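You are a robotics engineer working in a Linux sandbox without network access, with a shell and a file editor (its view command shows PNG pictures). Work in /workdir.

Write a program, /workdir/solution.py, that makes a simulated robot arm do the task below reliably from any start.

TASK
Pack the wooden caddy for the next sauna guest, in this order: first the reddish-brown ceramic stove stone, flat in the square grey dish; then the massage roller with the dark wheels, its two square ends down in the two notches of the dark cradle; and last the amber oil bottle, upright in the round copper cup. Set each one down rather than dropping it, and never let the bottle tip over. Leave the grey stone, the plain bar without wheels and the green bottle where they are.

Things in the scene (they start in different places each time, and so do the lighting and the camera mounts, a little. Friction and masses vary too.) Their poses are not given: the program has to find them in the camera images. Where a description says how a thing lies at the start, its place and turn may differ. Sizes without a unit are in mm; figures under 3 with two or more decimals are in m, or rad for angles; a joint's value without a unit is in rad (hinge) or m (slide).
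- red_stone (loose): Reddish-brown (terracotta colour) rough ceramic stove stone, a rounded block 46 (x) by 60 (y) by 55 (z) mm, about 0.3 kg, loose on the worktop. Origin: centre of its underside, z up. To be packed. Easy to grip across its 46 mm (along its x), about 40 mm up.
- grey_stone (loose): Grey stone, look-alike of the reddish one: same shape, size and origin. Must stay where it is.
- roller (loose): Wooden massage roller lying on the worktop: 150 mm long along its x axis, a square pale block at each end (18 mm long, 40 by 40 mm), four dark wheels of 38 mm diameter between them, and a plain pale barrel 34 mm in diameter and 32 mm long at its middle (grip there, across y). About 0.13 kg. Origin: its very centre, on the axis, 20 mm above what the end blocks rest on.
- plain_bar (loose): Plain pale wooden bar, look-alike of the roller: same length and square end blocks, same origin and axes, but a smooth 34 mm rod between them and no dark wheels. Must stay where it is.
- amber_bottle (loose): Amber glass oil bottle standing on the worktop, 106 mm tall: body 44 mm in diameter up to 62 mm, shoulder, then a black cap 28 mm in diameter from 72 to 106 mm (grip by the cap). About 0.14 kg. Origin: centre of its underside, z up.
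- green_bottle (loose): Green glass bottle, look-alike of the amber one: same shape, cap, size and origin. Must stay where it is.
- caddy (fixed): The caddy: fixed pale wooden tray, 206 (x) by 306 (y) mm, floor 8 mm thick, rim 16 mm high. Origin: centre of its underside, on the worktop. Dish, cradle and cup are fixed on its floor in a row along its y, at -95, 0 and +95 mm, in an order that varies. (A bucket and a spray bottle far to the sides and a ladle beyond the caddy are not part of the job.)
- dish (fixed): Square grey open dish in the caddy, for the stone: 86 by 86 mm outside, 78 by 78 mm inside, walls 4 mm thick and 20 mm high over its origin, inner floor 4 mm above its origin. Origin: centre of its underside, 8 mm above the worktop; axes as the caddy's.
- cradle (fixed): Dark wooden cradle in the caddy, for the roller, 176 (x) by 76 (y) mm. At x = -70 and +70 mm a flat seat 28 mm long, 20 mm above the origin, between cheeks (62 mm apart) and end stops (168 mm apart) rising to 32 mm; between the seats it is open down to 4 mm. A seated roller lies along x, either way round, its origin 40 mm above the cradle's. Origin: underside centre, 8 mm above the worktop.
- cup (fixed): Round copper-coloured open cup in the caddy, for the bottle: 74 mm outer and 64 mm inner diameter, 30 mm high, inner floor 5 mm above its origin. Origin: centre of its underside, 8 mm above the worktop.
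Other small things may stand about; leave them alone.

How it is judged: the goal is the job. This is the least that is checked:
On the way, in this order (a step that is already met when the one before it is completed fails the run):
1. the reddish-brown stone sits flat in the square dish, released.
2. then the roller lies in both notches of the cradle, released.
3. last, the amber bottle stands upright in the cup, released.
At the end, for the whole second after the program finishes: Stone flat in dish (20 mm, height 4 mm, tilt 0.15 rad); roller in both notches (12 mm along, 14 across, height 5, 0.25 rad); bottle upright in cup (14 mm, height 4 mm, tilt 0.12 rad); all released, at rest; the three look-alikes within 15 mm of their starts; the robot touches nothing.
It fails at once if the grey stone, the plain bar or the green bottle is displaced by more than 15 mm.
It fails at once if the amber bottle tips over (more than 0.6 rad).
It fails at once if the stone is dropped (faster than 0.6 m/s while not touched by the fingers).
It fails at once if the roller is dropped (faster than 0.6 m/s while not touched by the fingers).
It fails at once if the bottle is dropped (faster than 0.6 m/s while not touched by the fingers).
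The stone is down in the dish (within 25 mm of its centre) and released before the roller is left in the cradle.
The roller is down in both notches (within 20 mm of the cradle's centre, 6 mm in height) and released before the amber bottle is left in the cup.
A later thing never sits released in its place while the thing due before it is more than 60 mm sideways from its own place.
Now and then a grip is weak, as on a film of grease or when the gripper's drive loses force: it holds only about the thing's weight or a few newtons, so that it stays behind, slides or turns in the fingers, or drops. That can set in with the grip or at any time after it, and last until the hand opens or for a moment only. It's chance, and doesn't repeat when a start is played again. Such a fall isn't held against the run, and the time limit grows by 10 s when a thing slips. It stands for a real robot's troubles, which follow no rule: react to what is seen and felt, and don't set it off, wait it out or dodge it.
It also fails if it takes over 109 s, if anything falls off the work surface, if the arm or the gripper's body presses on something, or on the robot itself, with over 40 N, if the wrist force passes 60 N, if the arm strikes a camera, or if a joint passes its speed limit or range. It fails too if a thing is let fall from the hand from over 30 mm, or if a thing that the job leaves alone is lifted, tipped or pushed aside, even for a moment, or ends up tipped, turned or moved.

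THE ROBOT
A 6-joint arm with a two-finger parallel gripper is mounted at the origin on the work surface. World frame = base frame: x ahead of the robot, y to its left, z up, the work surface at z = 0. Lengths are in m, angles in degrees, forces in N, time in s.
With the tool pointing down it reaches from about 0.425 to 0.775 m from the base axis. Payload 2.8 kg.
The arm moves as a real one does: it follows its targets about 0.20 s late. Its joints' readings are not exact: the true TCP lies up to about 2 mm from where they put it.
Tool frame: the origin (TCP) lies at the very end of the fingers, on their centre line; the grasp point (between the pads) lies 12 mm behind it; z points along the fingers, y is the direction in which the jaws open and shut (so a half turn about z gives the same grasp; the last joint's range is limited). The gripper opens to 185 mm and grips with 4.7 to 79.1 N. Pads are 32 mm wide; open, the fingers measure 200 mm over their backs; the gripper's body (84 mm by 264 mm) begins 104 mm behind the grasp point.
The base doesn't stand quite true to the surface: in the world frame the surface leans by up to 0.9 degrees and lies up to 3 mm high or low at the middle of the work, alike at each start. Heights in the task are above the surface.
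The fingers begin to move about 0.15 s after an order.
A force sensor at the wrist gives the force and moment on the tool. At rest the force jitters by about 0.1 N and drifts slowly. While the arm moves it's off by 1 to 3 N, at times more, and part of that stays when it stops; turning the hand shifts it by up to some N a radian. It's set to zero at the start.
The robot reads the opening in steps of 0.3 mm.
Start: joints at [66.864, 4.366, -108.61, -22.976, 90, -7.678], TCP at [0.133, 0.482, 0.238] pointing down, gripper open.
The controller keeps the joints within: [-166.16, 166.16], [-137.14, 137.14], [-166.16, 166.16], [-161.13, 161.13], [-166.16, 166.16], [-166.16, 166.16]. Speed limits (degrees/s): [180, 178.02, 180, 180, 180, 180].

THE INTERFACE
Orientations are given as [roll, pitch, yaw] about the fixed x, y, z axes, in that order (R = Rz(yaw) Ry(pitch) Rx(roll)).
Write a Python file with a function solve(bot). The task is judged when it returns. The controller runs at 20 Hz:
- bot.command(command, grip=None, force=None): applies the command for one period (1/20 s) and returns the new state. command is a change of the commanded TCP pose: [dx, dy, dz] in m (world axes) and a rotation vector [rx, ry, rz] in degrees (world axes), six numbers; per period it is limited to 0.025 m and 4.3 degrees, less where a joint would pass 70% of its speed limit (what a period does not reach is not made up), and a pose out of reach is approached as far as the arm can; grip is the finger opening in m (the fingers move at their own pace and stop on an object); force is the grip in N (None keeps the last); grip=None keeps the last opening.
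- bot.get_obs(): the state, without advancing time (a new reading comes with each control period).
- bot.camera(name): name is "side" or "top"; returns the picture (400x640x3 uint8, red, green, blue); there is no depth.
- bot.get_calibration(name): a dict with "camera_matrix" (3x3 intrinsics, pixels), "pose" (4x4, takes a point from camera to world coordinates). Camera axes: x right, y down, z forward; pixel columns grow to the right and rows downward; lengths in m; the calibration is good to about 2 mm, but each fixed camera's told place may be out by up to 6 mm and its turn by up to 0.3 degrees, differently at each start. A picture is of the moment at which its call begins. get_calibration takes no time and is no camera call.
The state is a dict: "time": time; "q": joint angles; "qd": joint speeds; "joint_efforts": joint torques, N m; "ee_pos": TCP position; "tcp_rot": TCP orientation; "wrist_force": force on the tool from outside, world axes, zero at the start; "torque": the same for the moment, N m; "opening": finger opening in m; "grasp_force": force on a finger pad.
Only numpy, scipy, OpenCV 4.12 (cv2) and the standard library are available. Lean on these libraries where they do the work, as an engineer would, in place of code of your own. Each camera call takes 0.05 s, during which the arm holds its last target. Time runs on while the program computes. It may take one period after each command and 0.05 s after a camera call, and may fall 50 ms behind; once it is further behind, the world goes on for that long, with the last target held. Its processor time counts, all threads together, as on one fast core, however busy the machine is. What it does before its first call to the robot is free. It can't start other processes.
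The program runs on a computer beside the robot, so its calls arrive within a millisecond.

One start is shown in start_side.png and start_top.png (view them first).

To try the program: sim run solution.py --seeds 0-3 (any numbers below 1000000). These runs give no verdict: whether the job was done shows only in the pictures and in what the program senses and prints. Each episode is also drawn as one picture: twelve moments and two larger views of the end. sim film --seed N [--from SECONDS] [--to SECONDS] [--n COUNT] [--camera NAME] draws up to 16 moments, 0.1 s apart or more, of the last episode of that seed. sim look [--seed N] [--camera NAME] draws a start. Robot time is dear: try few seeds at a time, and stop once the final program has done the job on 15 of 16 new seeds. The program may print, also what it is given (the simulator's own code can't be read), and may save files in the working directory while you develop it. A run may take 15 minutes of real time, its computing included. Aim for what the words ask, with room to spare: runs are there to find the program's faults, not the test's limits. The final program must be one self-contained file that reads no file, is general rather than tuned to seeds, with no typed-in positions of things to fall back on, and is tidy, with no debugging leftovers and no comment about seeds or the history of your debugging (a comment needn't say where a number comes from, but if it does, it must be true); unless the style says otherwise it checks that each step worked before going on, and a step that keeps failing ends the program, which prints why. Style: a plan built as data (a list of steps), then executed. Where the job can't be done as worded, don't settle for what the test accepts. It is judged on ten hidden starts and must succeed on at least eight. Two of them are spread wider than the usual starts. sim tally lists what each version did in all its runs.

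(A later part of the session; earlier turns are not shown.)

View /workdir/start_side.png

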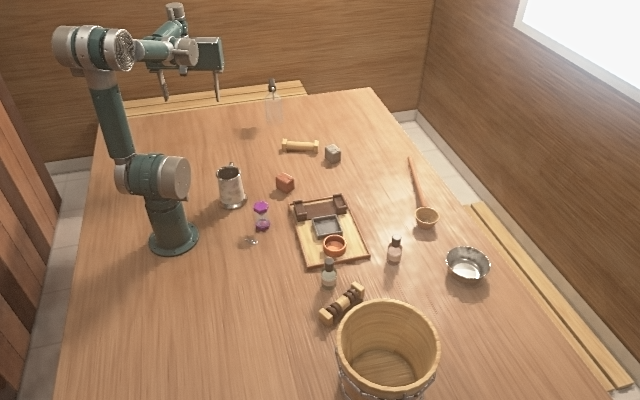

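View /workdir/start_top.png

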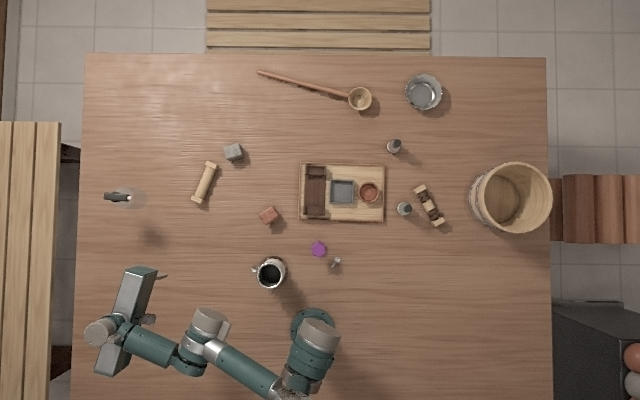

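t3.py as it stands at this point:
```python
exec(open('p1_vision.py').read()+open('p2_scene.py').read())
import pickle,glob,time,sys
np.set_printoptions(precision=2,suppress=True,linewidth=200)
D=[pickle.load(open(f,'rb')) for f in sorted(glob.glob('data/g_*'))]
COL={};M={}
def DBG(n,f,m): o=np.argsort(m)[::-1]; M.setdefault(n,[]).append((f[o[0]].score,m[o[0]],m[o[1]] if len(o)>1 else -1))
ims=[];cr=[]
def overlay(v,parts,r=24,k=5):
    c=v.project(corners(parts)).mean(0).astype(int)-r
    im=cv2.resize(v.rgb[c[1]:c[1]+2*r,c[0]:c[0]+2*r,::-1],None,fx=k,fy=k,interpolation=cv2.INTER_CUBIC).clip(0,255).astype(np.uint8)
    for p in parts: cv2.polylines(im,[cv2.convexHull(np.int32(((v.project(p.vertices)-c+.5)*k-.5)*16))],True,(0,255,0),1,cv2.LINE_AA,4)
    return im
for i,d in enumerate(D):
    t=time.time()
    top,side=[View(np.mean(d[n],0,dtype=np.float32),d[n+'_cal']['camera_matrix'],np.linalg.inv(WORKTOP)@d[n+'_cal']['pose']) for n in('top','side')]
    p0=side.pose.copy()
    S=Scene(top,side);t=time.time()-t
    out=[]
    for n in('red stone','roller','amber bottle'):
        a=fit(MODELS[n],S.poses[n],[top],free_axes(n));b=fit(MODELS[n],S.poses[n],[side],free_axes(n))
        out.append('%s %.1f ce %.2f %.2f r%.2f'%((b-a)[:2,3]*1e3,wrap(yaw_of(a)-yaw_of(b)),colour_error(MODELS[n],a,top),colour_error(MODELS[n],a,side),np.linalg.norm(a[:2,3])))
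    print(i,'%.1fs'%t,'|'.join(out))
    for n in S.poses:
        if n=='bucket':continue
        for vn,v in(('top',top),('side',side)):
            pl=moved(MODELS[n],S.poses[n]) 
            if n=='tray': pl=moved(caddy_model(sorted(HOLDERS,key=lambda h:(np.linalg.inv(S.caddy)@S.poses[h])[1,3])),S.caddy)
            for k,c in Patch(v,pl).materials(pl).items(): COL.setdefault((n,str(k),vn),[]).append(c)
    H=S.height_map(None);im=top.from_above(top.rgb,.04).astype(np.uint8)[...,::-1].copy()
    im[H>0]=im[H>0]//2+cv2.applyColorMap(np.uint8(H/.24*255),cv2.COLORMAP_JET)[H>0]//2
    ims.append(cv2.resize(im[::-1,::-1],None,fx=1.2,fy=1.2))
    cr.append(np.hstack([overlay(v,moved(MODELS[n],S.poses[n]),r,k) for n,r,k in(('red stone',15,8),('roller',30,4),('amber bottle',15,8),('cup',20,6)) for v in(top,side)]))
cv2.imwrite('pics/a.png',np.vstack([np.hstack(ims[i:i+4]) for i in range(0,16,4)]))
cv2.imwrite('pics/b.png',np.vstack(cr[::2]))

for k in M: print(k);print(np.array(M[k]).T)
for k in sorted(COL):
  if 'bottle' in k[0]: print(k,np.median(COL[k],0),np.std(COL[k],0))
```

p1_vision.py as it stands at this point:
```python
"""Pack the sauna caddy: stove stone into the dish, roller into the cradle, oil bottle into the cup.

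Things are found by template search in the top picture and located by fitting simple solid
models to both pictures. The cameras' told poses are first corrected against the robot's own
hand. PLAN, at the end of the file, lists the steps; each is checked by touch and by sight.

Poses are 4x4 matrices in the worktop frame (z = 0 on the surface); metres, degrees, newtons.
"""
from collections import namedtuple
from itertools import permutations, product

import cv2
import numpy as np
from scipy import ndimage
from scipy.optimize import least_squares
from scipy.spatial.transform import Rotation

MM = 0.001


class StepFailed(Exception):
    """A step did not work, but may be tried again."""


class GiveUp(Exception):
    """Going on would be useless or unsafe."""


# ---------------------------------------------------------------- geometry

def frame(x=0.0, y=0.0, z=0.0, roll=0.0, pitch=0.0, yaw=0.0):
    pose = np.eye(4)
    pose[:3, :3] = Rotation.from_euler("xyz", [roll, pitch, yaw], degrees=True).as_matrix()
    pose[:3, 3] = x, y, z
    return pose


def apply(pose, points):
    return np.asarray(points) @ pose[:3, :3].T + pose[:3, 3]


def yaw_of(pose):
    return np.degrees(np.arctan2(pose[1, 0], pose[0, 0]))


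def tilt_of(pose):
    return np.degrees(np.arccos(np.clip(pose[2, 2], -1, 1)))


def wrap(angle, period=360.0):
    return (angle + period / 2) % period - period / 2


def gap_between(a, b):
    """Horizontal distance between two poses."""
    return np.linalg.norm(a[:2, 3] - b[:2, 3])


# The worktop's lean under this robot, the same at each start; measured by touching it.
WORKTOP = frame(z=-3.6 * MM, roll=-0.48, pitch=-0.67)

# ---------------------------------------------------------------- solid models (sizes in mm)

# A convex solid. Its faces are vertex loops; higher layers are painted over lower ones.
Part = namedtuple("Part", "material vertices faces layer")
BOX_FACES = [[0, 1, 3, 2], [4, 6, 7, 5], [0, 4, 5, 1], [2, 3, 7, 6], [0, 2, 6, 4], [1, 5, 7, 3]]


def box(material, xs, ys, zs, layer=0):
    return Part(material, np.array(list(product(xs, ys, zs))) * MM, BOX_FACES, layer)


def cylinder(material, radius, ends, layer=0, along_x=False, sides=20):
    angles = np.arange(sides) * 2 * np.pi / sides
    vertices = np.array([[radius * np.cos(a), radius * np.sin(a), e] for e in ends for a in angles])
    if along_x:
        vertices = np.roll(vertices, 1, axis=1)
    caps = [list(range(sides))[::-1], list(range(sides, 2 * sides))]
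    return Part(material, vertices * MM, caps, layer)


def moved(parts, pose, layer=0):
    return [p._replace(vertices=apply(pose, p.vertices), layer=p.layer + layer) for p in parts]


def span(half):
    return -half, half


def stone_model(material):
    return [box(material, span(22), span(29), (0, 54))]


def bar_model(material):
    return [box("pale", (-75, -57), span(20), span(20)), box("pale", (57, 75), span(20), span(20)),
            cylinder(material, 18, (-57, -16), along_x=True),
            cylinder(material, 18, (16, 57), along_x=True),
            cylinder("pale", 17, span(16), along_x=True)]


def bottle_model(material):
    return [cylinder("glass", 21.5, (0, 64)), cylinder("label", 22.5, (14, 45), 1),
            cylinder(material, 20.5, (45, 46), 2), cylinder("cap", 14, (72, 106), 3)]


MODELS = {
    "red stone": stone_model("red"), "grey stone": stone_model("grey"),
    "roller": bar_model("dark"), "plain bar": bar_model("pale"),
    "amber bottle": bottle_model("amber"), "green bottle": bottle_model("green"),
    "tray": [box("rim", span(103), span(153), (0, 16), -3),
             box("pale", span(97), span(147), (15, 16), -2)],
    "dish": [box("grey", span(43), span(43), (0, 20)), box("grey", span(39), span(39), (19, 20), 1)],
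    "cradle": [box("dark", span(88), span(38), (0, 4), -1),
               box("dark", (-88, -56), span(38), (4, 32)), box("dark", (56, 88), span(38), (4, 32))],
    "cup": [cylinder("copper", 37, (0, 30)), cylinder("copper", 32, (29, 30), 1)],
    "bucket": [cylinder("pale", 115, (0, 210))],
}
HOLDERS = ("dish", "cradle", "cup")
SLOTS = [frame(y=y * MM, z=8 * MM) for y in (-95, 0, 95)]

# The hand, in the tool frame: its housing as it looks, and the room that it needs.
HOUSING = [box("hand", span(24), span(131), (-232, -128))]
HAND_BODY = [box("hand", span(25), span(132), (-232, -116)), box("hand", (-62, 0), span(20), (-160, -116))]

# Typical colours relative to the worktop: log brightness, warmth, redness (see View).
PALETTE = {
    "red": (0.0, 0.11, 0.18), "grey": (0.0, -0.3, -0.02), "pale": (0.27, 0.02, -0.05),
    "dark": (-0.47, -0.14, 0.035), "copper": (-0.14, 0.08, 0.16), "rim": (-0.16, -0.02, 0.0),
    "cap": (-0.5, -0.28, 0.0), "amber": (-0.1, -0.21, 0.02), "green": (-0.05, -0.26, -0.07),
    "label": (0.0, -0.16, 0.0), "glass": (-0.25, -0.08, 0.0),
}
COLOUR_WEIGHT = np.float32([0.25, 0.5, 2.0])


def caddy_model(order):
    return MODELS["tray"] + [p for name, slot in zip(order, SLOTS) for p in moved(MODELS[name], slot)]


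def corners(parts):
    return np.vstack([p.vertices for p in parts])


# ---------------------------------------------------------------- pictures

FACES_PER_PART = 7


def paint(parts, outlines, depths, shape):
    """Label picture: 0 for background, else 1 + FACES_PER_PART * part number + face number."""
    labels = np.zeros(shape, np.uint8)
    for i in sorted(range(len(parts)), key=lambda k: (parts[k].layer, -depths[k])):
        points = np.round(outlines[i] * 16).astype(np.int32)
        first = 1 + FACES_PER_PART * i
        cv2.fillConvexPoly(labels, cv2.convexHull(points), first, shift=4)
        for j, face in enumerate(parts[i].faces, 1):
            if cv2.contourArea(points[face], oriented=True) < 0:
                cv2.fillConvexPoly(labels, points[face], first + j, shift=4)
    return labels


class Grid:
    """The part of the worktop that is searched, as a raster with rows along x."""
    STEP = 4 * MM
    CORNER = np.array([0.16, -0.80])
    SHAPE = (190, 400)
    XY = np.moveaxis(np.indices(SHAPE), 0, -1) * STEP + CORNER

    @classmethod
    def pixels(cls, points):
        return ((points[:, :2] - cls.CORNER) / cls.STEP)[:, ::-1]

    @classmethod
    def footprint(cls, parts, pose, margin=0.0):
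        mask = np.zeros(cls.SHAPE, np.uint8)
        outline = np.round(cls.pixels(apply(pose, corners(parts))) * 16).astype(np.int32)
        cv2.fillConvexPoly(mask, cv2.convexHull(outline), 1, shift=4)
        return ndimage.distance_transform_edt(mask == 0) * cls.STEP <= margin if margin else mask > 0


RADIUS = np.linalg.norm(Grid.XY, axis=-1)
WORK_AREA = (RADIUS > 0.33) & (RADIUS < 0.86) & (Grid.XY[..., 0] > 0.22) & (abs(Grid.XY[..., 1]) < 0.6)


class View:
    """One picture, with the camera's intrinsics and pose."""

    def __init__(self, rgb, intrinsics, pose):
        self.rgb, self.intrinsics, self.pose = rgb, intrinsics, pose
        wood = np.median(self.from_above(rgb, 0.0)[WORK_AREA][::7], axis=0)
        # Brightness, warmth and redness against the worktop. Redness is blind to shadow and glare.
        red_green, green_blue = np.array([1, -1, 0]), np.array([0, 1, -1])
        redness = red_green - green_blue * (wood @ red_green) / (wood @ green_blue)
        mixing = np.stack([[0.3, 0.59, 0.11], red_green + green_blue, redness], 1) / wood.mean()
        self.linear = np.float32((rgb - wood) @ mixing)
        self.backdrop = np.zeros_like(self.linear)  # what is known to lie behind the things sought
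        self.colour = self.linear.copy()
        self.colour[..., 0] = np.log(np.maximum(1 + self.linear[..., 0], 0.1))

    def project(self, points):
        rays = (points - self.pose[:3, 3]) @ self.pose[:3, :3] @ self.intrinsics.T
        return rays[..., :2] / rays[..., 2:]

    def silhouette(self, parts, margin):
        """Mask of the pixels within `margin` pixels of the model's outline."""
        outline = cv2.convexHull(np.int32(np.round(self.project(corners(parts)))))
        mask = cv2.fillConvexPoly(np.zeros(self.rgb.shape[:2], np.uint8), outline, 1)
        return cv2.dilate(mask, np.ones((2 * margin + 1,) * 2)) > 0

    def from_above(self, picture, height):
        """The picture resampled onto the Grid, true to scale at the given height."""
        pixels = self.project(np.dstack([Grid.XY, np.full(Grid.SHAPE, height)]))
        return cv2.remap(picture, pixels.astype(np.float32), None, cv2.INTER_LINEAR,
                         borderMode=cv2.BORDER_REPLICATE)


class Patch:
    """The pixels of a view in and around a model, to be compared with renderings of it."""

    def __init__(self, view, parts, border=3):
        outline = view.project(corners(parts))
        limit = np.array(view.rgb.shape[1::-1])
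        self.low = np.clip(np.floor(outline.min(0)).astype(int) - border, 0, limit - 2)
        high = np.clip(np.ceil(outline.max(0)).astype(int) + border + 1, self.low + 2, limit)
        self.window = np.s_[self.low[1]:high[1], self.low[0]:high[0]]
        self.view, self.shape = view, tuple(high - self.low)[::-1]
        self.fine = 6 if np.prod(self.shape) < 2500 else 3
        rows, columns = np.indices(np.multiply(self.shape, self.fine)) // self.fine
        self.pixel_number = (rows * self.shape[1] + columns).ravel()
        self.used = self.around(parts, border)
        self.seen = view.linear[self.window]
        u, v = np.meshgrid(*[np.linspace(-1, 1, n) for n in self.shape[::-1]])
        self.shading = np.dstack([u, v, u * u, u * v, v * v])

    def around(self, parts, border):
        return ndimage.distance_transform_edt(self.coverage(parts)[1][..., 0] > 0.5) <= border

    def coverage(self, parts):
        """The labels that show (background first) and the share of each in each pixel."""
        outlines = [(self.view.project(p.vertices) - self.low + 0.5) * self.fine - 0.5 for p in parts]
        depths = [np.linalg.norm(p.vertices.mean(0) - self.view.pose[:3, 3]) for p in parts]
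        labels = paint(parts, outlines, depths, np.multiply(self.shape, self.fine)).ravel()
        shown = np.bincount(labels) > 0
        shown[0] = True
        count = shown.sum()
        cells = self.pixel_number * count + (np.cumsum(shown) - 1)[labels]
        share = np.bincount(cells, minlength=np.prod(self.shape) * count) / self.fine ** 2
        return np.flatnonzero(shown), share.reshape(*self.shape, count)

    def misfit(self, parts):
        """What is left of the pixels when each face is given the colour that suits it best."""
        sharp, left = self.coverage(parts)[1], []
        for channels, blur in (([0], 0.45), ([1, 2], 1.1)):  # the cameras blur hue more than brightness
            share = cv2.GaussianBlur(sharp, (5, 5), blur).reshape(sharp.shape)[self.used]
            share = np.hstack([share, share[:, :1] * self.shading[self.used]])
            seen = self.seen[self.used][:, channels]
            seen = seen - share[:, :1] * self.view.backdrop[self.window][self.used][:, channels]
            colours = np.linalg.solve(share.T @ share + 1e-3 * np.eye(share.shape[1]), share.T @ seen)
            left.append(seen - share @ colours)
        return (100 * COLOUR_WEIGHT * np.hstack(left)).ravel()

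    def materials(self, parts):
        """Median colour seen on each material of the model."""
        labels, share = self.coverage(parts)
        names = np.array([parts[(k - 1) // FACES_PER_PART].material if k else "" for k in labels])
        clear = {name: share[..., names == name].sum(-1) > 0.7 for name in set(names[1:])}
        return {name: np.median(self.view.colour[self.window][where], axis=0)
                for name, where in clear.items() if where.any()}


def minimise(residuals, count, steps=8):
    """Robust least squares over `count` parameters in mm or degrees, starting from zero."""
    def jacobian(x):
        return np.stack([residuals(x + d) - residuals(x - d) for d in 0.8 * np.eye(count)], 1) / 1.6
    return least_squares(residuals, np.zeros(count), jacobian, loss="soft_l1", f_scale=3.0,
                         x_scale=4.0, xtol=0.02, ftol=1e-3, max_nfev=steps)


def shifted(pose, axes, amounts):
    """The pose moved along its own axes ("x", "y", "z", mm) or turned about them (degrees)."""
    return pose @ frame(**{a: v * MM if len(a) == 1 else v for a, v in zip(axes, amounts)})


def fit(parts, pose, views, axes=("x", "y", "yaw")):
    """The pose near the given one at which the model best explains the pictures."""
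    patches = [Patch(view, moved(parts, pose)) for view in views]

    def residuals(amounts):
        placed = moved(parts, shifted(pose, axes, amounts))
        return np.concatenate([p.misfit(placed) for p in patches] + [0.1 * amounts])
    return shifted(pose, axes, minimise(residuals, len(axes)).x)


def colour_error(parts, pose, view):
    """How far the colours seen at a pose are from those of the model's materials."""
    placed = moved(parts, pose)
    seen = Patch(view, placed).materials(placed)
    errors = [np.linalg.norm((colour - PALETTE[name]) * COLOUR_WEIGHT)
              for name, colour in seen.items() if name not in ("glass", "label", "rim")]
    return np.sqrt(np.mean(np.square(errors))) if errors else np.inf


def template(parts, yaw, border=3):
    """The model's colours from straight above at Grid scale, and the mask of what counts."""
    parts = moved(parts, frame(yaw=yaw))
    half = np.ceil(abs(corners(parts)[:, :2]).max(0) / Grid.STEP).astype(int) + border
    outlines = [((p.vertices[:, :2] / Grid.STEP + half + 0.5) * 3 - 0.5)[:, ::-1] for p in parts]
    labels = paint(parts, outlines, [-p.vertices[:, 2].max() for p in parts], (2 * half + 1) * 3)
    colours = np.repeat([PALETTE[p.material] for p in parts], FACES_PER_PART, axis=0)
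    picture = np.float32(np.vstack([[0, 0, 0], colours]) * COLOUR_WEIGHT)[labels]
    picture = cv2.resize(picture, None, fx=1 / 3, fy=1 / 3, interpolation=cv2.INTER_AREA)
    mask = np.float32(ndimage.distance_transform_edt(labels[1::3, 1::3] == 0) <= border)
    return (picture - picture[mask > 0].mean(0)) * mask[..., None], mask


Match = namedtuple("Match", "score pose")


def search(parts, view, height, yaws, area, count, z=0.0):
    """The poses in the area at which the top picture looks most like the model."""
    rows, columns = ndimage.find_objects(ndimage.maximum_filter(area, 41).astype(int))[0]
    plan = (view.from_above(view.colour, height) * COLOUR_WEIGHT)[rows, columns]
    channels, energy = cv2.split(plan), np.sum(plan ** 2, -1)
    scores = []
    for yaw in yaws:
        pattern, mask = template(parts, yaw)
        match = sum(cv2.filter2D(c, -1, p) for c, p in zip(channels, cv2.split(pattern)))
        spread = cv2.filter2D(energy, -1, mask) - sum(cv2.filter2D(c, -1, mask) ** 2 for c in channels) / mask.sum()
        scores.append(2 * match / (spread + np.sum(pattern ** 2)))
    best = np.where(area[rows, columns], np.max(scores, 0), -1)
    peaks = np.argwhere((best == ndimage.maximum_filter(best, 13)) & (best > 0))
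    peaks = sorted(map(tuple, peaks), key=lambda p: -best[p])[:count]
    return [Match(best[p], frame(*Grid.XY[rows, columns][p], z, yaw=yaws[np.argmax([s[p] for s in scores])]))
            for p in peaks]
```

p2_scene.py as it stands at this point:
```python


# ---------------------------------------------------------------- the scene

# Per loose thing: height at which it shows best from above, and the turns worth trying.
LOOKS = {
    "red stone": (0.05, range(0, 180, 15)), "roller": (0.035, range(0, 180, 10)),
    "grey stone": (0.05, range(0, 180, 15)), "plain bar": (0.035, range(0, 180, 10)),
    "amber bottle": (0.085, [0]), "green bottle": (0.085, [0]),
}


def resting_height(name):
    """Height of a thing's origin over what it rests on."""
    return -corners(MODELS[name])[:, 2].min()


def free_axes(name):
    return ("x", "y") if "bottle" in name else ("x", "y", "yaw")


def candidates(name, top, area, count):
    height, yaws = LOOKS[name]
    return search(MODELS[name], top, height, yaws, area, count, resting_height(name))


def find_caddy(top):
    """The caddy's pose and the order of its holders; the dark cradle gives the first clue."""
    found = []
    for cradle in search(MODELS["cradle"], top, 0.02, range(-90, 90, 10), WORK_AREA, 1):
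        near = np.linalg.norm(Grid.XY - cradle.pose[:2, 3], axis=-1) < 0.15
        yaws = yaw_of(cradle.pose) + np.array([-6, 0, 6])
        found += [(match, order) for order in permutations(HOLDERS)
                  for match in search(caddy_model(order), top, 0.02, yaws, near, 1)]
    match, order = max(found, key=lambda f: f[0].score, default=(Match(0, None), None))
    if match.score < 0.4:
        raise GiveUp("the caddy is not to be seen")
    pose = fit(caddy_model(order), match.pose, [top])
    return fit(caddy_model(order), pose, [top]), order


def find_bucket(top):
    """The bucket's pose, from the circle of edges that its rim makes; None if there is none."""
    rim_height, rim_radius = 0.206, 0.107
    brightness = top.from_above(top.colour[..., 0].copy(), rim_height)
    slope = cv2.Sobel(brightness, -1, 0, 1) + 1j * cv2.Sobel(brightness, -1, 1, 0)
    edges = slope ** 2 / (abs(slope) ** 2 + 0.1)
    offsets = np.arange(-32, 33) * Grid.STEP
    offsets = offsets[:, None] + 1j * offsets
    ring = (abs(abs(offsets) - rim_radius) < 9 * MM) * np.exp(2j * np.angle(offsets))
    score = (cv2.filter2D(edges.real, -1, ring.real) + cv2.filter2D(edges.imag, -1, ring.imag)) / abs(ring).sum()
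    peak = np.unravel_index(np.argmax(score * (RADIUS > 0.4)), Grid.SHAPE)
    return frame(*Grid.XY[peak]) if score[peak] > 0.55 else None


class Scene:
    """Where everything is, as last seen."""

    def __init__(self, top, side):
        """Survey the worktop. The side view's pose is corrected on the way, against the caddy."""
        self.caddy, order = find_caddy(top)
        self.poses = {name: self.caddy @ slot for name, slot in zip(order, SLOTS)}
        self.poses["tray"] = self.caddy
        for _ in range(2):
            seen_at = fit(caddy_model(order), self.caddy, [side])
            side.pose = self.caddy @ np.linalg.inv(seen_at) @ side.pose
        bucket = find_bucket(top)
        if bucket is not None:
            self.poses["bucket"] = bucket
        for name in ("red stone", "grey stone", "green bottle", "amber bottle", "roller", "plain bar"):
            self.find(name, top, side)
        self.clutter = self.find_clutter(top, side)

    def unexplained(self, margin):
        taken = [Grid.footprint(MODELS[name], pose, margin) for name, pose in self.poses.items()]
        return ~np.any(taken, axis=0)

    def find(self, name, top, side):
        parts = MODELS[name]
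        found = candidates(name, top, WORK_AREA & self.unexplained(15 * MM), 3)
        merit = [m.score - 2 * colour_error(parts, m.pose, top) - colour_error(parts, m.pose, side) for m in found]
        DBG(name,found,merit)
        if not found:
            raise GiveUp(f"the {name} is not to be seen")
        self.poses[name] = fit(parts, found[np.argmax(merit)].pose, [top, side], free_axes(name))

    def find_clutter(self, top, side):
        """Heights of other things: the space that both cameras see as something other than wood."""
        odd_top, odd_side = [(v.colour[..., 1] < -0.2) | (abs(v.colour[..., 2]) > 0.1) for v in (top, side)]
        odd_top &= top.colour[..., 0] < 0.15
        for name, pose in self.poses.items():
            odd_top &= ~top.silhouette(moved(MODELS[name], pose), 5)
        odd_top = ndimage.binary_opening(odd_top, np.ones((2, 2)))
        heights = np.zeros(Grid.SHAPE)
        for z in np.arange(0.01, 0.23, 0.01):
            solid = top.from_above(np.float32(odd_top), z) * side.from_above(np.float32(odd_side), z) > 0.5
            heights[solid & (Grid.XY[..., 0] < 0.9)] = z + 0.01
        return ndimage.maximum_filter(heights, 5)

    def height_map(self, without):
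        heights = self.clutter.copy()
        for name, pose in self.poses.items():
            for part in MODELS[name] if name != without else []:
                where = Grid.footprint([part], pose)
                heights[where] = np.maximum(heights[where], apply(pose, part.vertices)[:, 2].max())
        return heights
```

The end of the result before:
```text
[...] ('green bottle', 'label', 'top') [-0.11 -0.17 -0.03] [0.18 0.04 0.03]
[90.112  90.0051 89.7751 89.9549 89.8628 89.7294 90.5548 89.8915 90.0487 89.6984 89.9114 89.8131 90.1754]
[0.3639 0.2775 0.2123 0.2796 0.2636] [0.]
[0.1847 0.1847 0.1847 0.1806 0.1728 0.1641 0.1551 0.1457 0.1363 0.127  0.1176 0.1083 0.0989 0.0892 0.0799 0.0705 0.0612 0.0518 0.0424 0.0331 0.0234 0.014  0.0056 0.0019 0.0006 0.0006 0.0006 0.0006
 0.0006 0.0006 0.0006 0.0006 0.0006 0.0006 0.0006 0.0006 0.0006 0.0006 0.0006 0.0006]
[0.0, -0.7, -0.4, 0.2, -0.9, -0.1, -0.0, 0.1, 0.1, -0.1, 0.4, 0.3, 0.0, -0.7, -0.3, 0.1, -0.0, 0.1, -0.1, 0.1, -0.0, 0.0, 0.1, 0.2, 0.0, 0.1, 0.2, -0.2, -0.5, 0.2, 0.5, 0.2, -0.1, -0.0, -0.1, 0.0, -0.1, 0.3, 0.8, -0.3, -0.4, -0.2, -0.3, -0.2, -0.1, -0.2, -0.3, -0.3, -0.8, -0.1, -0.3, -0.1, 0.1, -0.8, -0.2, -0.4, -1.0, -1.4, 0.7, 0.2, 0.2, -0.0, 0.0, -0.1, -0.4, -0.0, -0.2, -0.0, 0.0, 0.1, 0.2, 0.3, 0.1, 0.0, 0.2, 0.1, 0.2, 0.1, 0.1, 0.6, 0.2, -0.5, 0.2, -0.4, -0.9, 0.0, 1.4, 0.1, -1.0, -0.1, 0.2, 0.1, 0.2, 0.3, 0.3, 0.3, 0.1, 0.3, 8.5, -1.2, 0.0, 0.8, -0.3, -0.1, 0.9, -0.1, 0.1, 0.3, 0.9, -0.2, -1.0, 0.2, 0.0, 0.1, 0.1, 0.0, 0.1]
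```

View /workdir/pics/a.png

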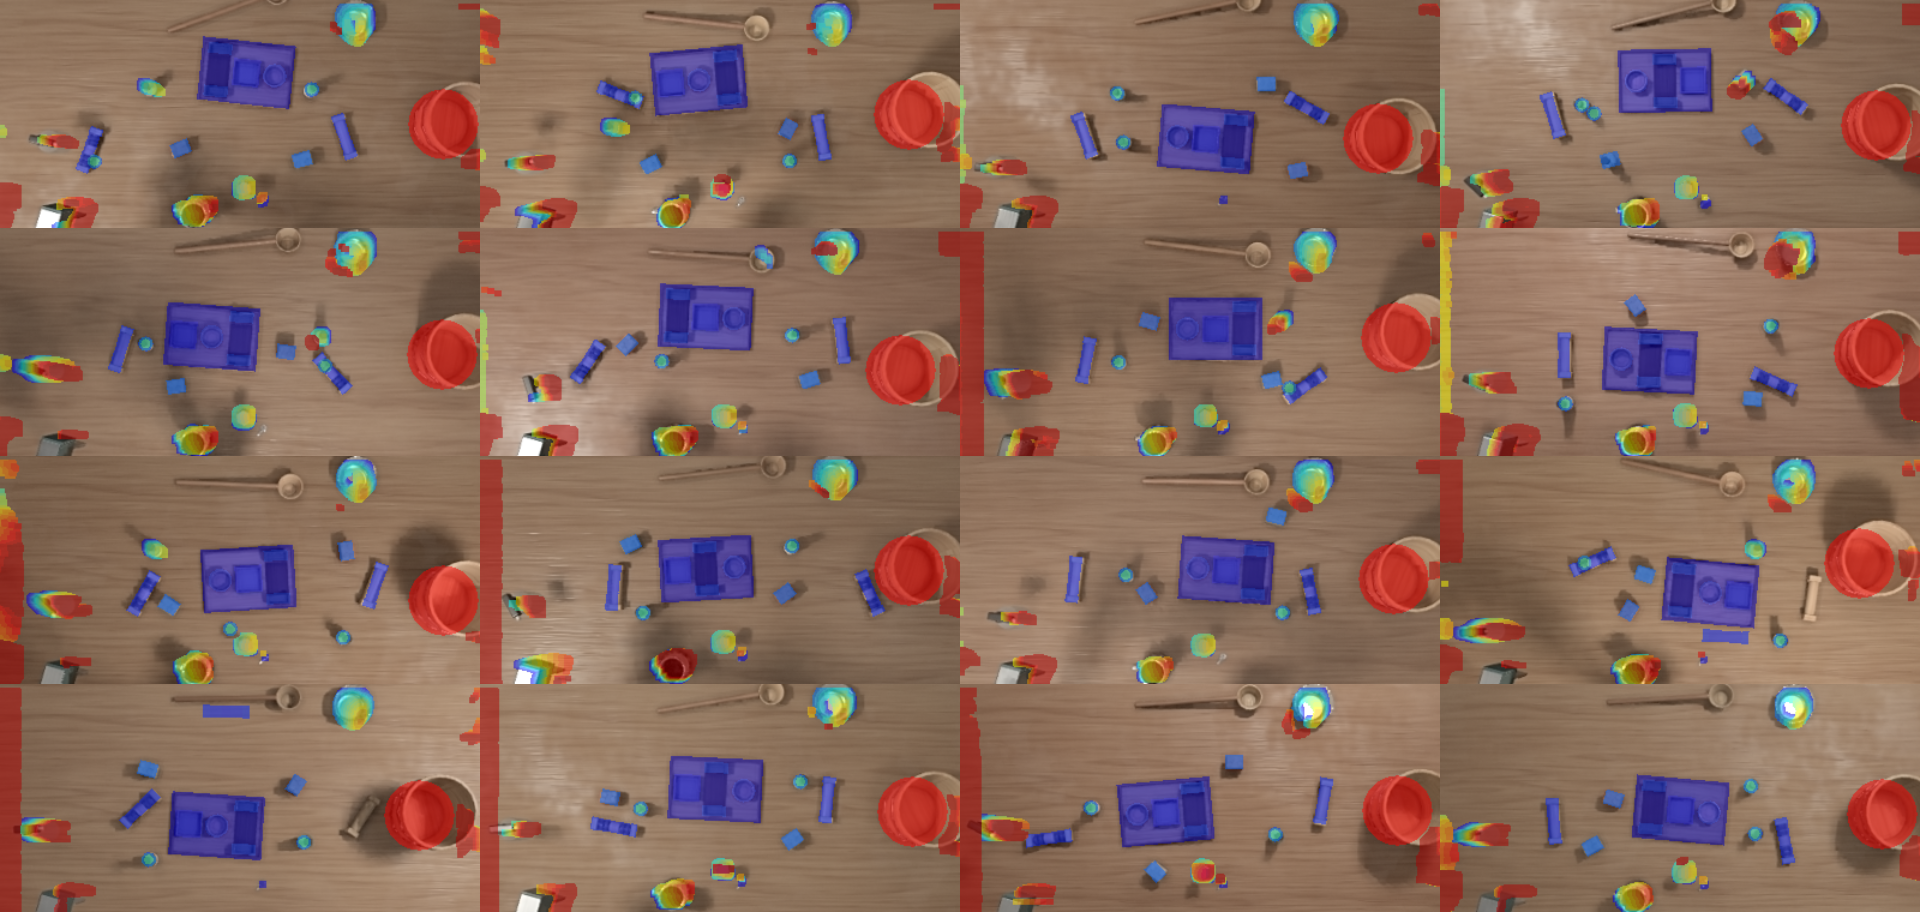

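```bash
cd /workdir; python3 - <<'E'
s=open('p1_vision.py').read()
a=s.index('# Typical colours');b=s.index('def caddy_model')
s=s[:a]+'''# Typical colours relative to the worktop: brightness, warmth, redness (see log_colour).
PALETTE = {
    "red": (0.0, 0.15, 0.16), "grey": (0.05, -0.16, -0.02), "pale": (0.28, -0.06, -0.04),
    "dark": (-0.47, 0.03, 0.05), "copper": (-0.14, 0.18, 0.15), "rim": (-0.16, 0.02, 0.0),
    "cap": (-0.45, -0.15, -0.03), "amber": (-0.05, -0.08, 0.01), "green": (-0.05, -0.19, -0.09),
    "label": (0.0, -0.12, -0.02), "glass": (-0.2, -0.06, -0.02),
}


'''+s[b:]
s=s.replace('class Grid:','''def log_colour(rgb):
    """Brightness, warmth (red over green) and redness; the last is blind to shadow and glare."""
    r, g, b = np.moveaxis(np.log(np.maximum(rgb, 8)), -1, 0)
    return np.float32(np.stack([(r + g + b) / 3, r - g, (r - g) - (g - b)], -1))


class Grid:''')
s=s.replace("        # Brightness, warmth and redness against the worktop. Redness is blind to shadow and glare.\n","        self.colour = log_colour(rgb) - log_colour(wood)\n        # Like channels for fitting, but linear, so that they mix at an edge as the pixels do.\n")
s=s.replace('''        self.colour = self.linear.copy()
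        self.colour[..., 0] = np.log(np.maximum(1 + self.linear[..., 0], 0.1))
''','')
s=s.replace("(rgb - wood) @ mixing)","(rgb - wood) @ mixing * [25, 50, 200])").replace("(100 * COLOUR_WEIGHT * np.hstack(left)).ravel()","np.hstack(left).ravel()")
s=s.replace("(colour - PALETTE[name]) * COLOUR_WEIGHT","(colour - PALETTE[name]) * [0.2, 1, 1]")
s=s.replace("def template(parts, yaw, border=3)","def template(parts, yaw, weights, border=3)").replace("colours]) * COLOUR_WEIGHT)","colours]) * weights)")
s=s.replace("def search(parts, view, height, yaws, area, count, z=0.0):",'''# How a model shows from above: at which height, in which channels, and the turns worth trying.
Look = namedtuple("Look", "height weights yaws")


def search(parts, look, view, area, count, z=0.0):''').replace("    rows, columns = ndimage.find","    height, weights, yaws = look\n    rows, columns = ndimage.find").replace("height) * COLOUR_WEIGHT)","height) * np.float32(weights))").replace("template(parts, yaw)","template(parts, yaw, weights)")
open('p1_vision.py','w').write(s)
s=open('p2_scene.py').read()
a=s.index('# Per loose');b=s.index('def resting')
s=s[:a]+'''LOOKS = {
    "red stone": Look(0.05, (0.03, 0.2, 1), range(0, 180, 15)),
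    "grey stone": Look(0.05, (0.15, 1, 0), range(0, 180, 15)),
    "roller": Look(0.035, (0.25, 0.3, 1), range(0, 180, 10)),
    "plain bar": Look(0.035, (0.15, 1, 1), range(0, 180, 10)),
    "amber bottle": Look(0.085, (0.15, 1, 0), [0]),
    "cradle": Look(0.02, (0.15, 0.3, 1), range(-90, 90, 10)),
}


'''+s[b:]
s=s.replace('''    height, yaws = LOOKS[name]
    return search(MODELS[name], top, height, yaws, area,''','''    return search(MODELS[name], LOOKS[name], top, area,''')
s=s.replace('search(MODELS["cradle"], top, 0.02, range(-90, 90, 10), WORK_AREA, 1)','candidates("cradle", top, WORK_AREA, 1)')
s=s.replace("        yaws = yaw_of(cradle.pose) + np.array([-6, 0, 6])","        look = Look(0.02, (0.2, 1, 1), yaw_of(cradle.pose) + np.array([-6, 0, 6]))").replace("search(caddy_model(order), top, 0.02, yaws, near, 1)","search(caddy_model(order), look, top, near, 1)")
a=s.index('        for name in ("red');b=s.index('        self.clutter');s=s[:a]+'''        for name in ("red stone", "grey stone"):
            self.poses[name] = self.find(name, top, side)
        self.find_bottles(top, side)
        for name in ("roller", "plain bar"):
            self.poses[name] = self.find(name, top, side)
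'''+s[b:]
s=s.replace("        self.poses[name] = fit(parts, found[np.argmax(merit)].pose, [top, side], free_axes(name))\n",'''        return fit(parts, found[np.argmax(merit)].pose, [top, side], free_axes(name))

    def find_bottles(self, top, side):
        """Find both bottles by their shape; the amber one is the one with the warmer glass."""
        def warmth(pose):
            parts = moved(MODELS["amber bottle"], pose)
            seen = [Patch(view, parts).materials(parts) for view in (top, side)]
            return np.mean([colours["amber"][1] for colours in seen if "amber" in colours])

        names = ("green bottle", "amber bottle")
        for name in names:
            self.poses[name] = self.find("amber bottle", top, side)
        print(sorted(round(float(warmth(self.poses[n])),2) for n in names),end=' ')
        self.poses.update(zip(names, sorted((self.poses[name] for name in names), key=warmth)))
''')
s=s.replace("[(v.colour[..., 1] < -0.2) | (abs(v.colour[..., 2]) > 0.1) for","[(v.colour[..., 1] < -0.11) | (abs(v.colour[..., 2]) > 0.15) for")
s=s.replace("- 2 * colour_error(parts, m.pose, top) - colour_error(parts, m.pose, side)","- colour_error(parts, m.pose, top) - colour_error(parts, m.pose, side)")
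open('p2_scene.py','w').write(s)
s=open('t3.py').read().replace("if 'bottle' in k[0]:","if k[2]=='top':")
open('t3.py','w').write(s)
E
OPENBLAS_NUM_THREADS=1 python3 t3.py
```

View /workdir/pics/a.png

```text
[-0.24, -0.12] 0 6.8s [ 4.26 -1.23] 9.8 ce 0.03 0.13 r0.47|[ 1.83 -7.13] 1.2 ce 0.06 0.10 r0.50|[ 2.06 -1.18] 0.0 ce 0.05 0.16 r0.66
[-0.21, -0.05] 1 5.9s [ 0.55 -1.31] 0.4 ce 0.03 0.13 r0.54|[ 3.32 -0.48] -1.4 ce 0.03 0.11 r0.69|[-0.55  1.67] 0.0 ce 0.07 0.13 r0.45
[-0.2, -0.06] 2 6.0s [-1.19 -0.71] 2.9 ce 0.02 0.08 r0.48|[0.5  2.08] 0.6 ce 0.04 0.17 r0.66|[2.33 6.2 ] 0.0 ce 0.05 0.18 r0.51
[-0.2, -0.1] 3 6.1s [4.19 3.51] -4.2 ce 0.04 0.14 r0.53|[3.54 4.46] 0.9 ce 0.04 0.07 r0.69|[-0.34 -1.21] 0.0 ce 0.06 0.16 r0.65
[-0.26, -0.05] 4 5.7s [ 4.02 -2.7 ] -1.2 ce 0.01 0.05 r0.53|[ 3.03 -0.81] -0.5 ce 0.02 0.03 r0.53|[0.26 1.7 ] 0.0 ce 0.11 0.17 r0.62
[-0.2, -0.1] 5 5.9s [3.35 6.01] -10.1 ce 0.07 0.16 r0.61|[-0.19  2.  ] -2.1 ce 0.05 0.13 r0.64|[1.4  3.54] 0.0 ce 0.05 0.20 r0.51
[-0.24, -0.11] 6 6.0s [0.7  0.14] -1.0 ce 0.01 0.09 r0.63|[ 6.99 -2.63] -1.4 ce 0.05 0.06 r0.52|[0.35 1.49] 0.0 ce 0.07 0.10 r0.69
[-0.23, -0.12] 7 5.4s [0.88 2.88] -2.0 ce 0.05 0.08 r0.67|[ 0.08 -0.22] -0.2 ce 0.04 0.06 r0.51|[-1.45  2.74] 0.0 ce 0.06 0.18 r0.50
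[-0.23, -0.09] 8 7.3s [0.82 2.01] -3.6 ce 0.03 0.02 r0.70|[4.81 1.02] 2.2 ce 0.03 0.03 r0.56|[-2.62  2.66] 0.0 ce 0.06 0.10 r0.47
[-0.19, -0.07] 9 7.2s [ 3.48 -4.86] -0.3 ce 0.01 0.06 r0.51|[ 8.02 -3.14] 2.4 ce 0.05 0.10 r0.68|[3.13 1.02] 0.0 ce 0.06 0.13 r0.66
[-0.17, -0.05] 10 6.4s [2.18 4.51] 0.6 ce 0.02 0.08 r0.49|[2.23 0.85] -0.1 ce 0.03 0.07 r0.60|[0.82 4.46] 0.0 ce 0.06 0.14 r0.57
[-0.24, -0.08] 11 5.9s [2.84 7.47] -0.5 ce 0.03 0.04 r0.44|[3.47 5.73] -0.5 ce 0.04 0.05 r0.63|[-0.35  1.71] 0.0 ce 0.03 0.11 r0.45
[-0.25, -0.06] 12 6.1s [-0.5   0.74] 0.3 ce 0.04 0.04 r0.61|[3.14 0.79] 0.9 ce 0.05 0.07 r0.60|[2.94 6.9 ] 0.0 ce 0.09 0.17 r0.45
[-0.19, -0.06] 13 6.4s [-2.3  -2.34] 10.8 ce 0.09 0.12 r0.65|[ 1.64 -0.05] 0.3 ce 0.04 0.09 r0.56|[ 1.8  -0.75] 0.0 ce 0.08 0.21 r0.57
[-0.24, -0.12] 14 6.1s [3.45 2.95] -0.3 ce 0.03 0.09 r0.67|[-2.6  -2.42] -0.4 ce 0.05 0.10 r0.65|[-0.57  8.18] 0.0 ce 0.04 0.16 r0.62
[-0.22, -0.11] 15 5.3s [1.95 0.72] -1.1 ce 0.03 0.13 r0.58|[-0.74  0.77] 0.7 ce 0.04 0.03 r0.53|[1.77 2.92] 0.0 ce 0.05 0.12 r0.49
red stone
[[ 0.86  0.91  0.87  0.84  0.9   0.67  0.87  0.77  0.8   0.88  0.85  0.9   0.83  0.76  0.81  0.9 ]
 [ 0.71  0.76  0.76  0.67  0.82  0.45  0.76  0.65  0.75  0.8   0.76  0.84  0.76  0.56  0.7   0.74]
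 [-0.13 -0.1  -0.14 -0.14 -0.13 -0.27 -0.13 -0.11 -0.1  -0.21 -0.22 -0.08 -0.18 -0.23 -0.1  -0.19]]
grey stone
[[0.89 0.84 0.84 0.84 0.83 0.87 0.83 0.86 0.86 0.81 0.87 0.86 0.84 0.85 0.76 0.87]
 [0.78 0.76 0.67 0.65 0.66 0.73 0.73 0.77 0.75 0.67 0.78 0.79 0.79 0.66 0.69 0.82]
 [0.58 0.54 0.51 0.51 0.6  0.55 0.59 0.54 0.63 0.5  0.55 0.59 0.53 0.53 0.57 0.58]]
amber bottle
[[ 0.72  0.67  0.76  0.67  0.72  0.63  0.74  0.49  0.78  0.56  0.74  0.71  0.78  0.42  0.74  0.56  0.68  0.72  0.77  0.6   0.83  0.6   0.65  0.74  0.81  0.5   0.79  0.61  0.76  0.64  0.72  0.79]
 [ 0.44  0.43  0.52  0.47  0.46  0.4   0.46  0.25  0.43  0.29  0.48  0.47  0.48  0.25  0.46  0.38  0.52  0.48  0.53  0.42  0.6   0.39  0.51  0.43  0.45  0.24  0.58  0.32  0.46  0.43  0.55  0.53]
 [ 0.43  0.01  0.47  0.04  0.4   0.06  0.25  0.09  0.29  0.23  0.47  0.03  0.25  0.24  0.38  0.21  0.48  0.23  0.42 -0.03  0.39 -0.04  0.43  0.21  0.24  0.13  0.32  0.01  0.43  0.09  0.53  0.14]]
roller
[[0.48 0.59 0.66 0.69 0.67 0.55 0.63 0.6  0.56 0.65 0.74 0.6  0.77 0.75 0.53 0.57]
 [0.32 0.46 0.45 0.59 0.61 0.36 0.52 0.49 0.5  0.51 0.65 0.53 0.65 0.65 0.37 0.5 ]
 [0.31 0.28 0.45 0.44 0.26 0.16 0.24 0.31 0.27 0.25 0.29 0.21 0.33 0.37 0.23 0.22]]
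plain bar
[[0.58 0.67 0.4  0.5  0.63 0.69 0.73 0.65 0.5  0.47 0.64 0.39 0.51 0.62 0.58 0.63]
 [0.49 0.62 0.32 0.4  0.48 0.47 0.66 0.54 0.32 0.33 0.54 0.31 0.37 0.54 0.44 0.54]
 [0.23 0.25 0.3  0.2  0.17 0.26 0.25 0.33 0.21 0.31 0.2  0.26 0.36 0.24 0.31 0.26]]
('amber bottle', 'amber', 'top') [-0.09 -0.07  0.02] [0.13 0.02 0.02]
('amber bottle', 'cap', 'top') [-0.39 -0.09  0.  ] [0.22 0.02 0.01]
('amber bottle', 'glass', 'top') [-0.09 -0.1  -0.01] [0.03 0.02 0.  ]
('amber bottle', 'label', 'top') [-0.12 -0.06  0.01] [0.16 0.03 0.01]
('cradle', 'dark', 'top') [-0.41  0.02  0.07] [0.08 0.03 0.02]
('cup', 'copper', 'top') [-0.14  0.16  0.15] [0.09 0.02 0.03]
('dish', 'grey', 'top') [-0.01 -0.19 -0.02] [0.1  0.02 0.02]
('green bottle', 'cap', 'top') [-0.47 -0.17 -0.08] [0.13 0.02 0.02]
('green bottle', 'glass', 'top') [-0.54 -0.02 -0.05] [0. 0. 0.]
('green bottle', 'green', 'top') [ 0.01 -0.18 -0.1 ] [0.1  0.02 0.02]
('green bottle', 'label', 'top') [-0.09 -0.11 -0.05] [0.22 0.04 0.02]
('grey stone', 'grey', 'top') [ 0.12 -0.16 -0.03] [0.08 0.01 0.02]
('plain bar', 'pale', 'top') [ 0.24 -0.05 -0.04] [0.1  0.02 0.02]
('red stone', 'red', 'top') [0.   0.13 0.16] [0.07 0.02 0.02]
('roller', 'dark', 'top') [-0.48  0.04  0.02] [0.12 0.02 0.01]
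('roller', 'pale', 'top') [ 0.26 -0.05 -0.03] [0.09 0.02 0.02]
('tray', 'copper', 'top') [-0.14  0.16  0.15] [0.09 0.02 0.03]
('tray', 'dark', 'top') [-0.41  0.02  0.07] [0.08 0.03 0.02]
('tray', 'grey', 'top') [-0.01 -0.19 -0.02] [0.1  0.02 0.02]
('tray', 'pale', 'top') [ 0.24 -0.05 -0.04] [0.08 0.02 0.02]
('tray', 'rim', 'top') [-0.15  0.03 -0.  ] [0.1  0.01 0.01]
```

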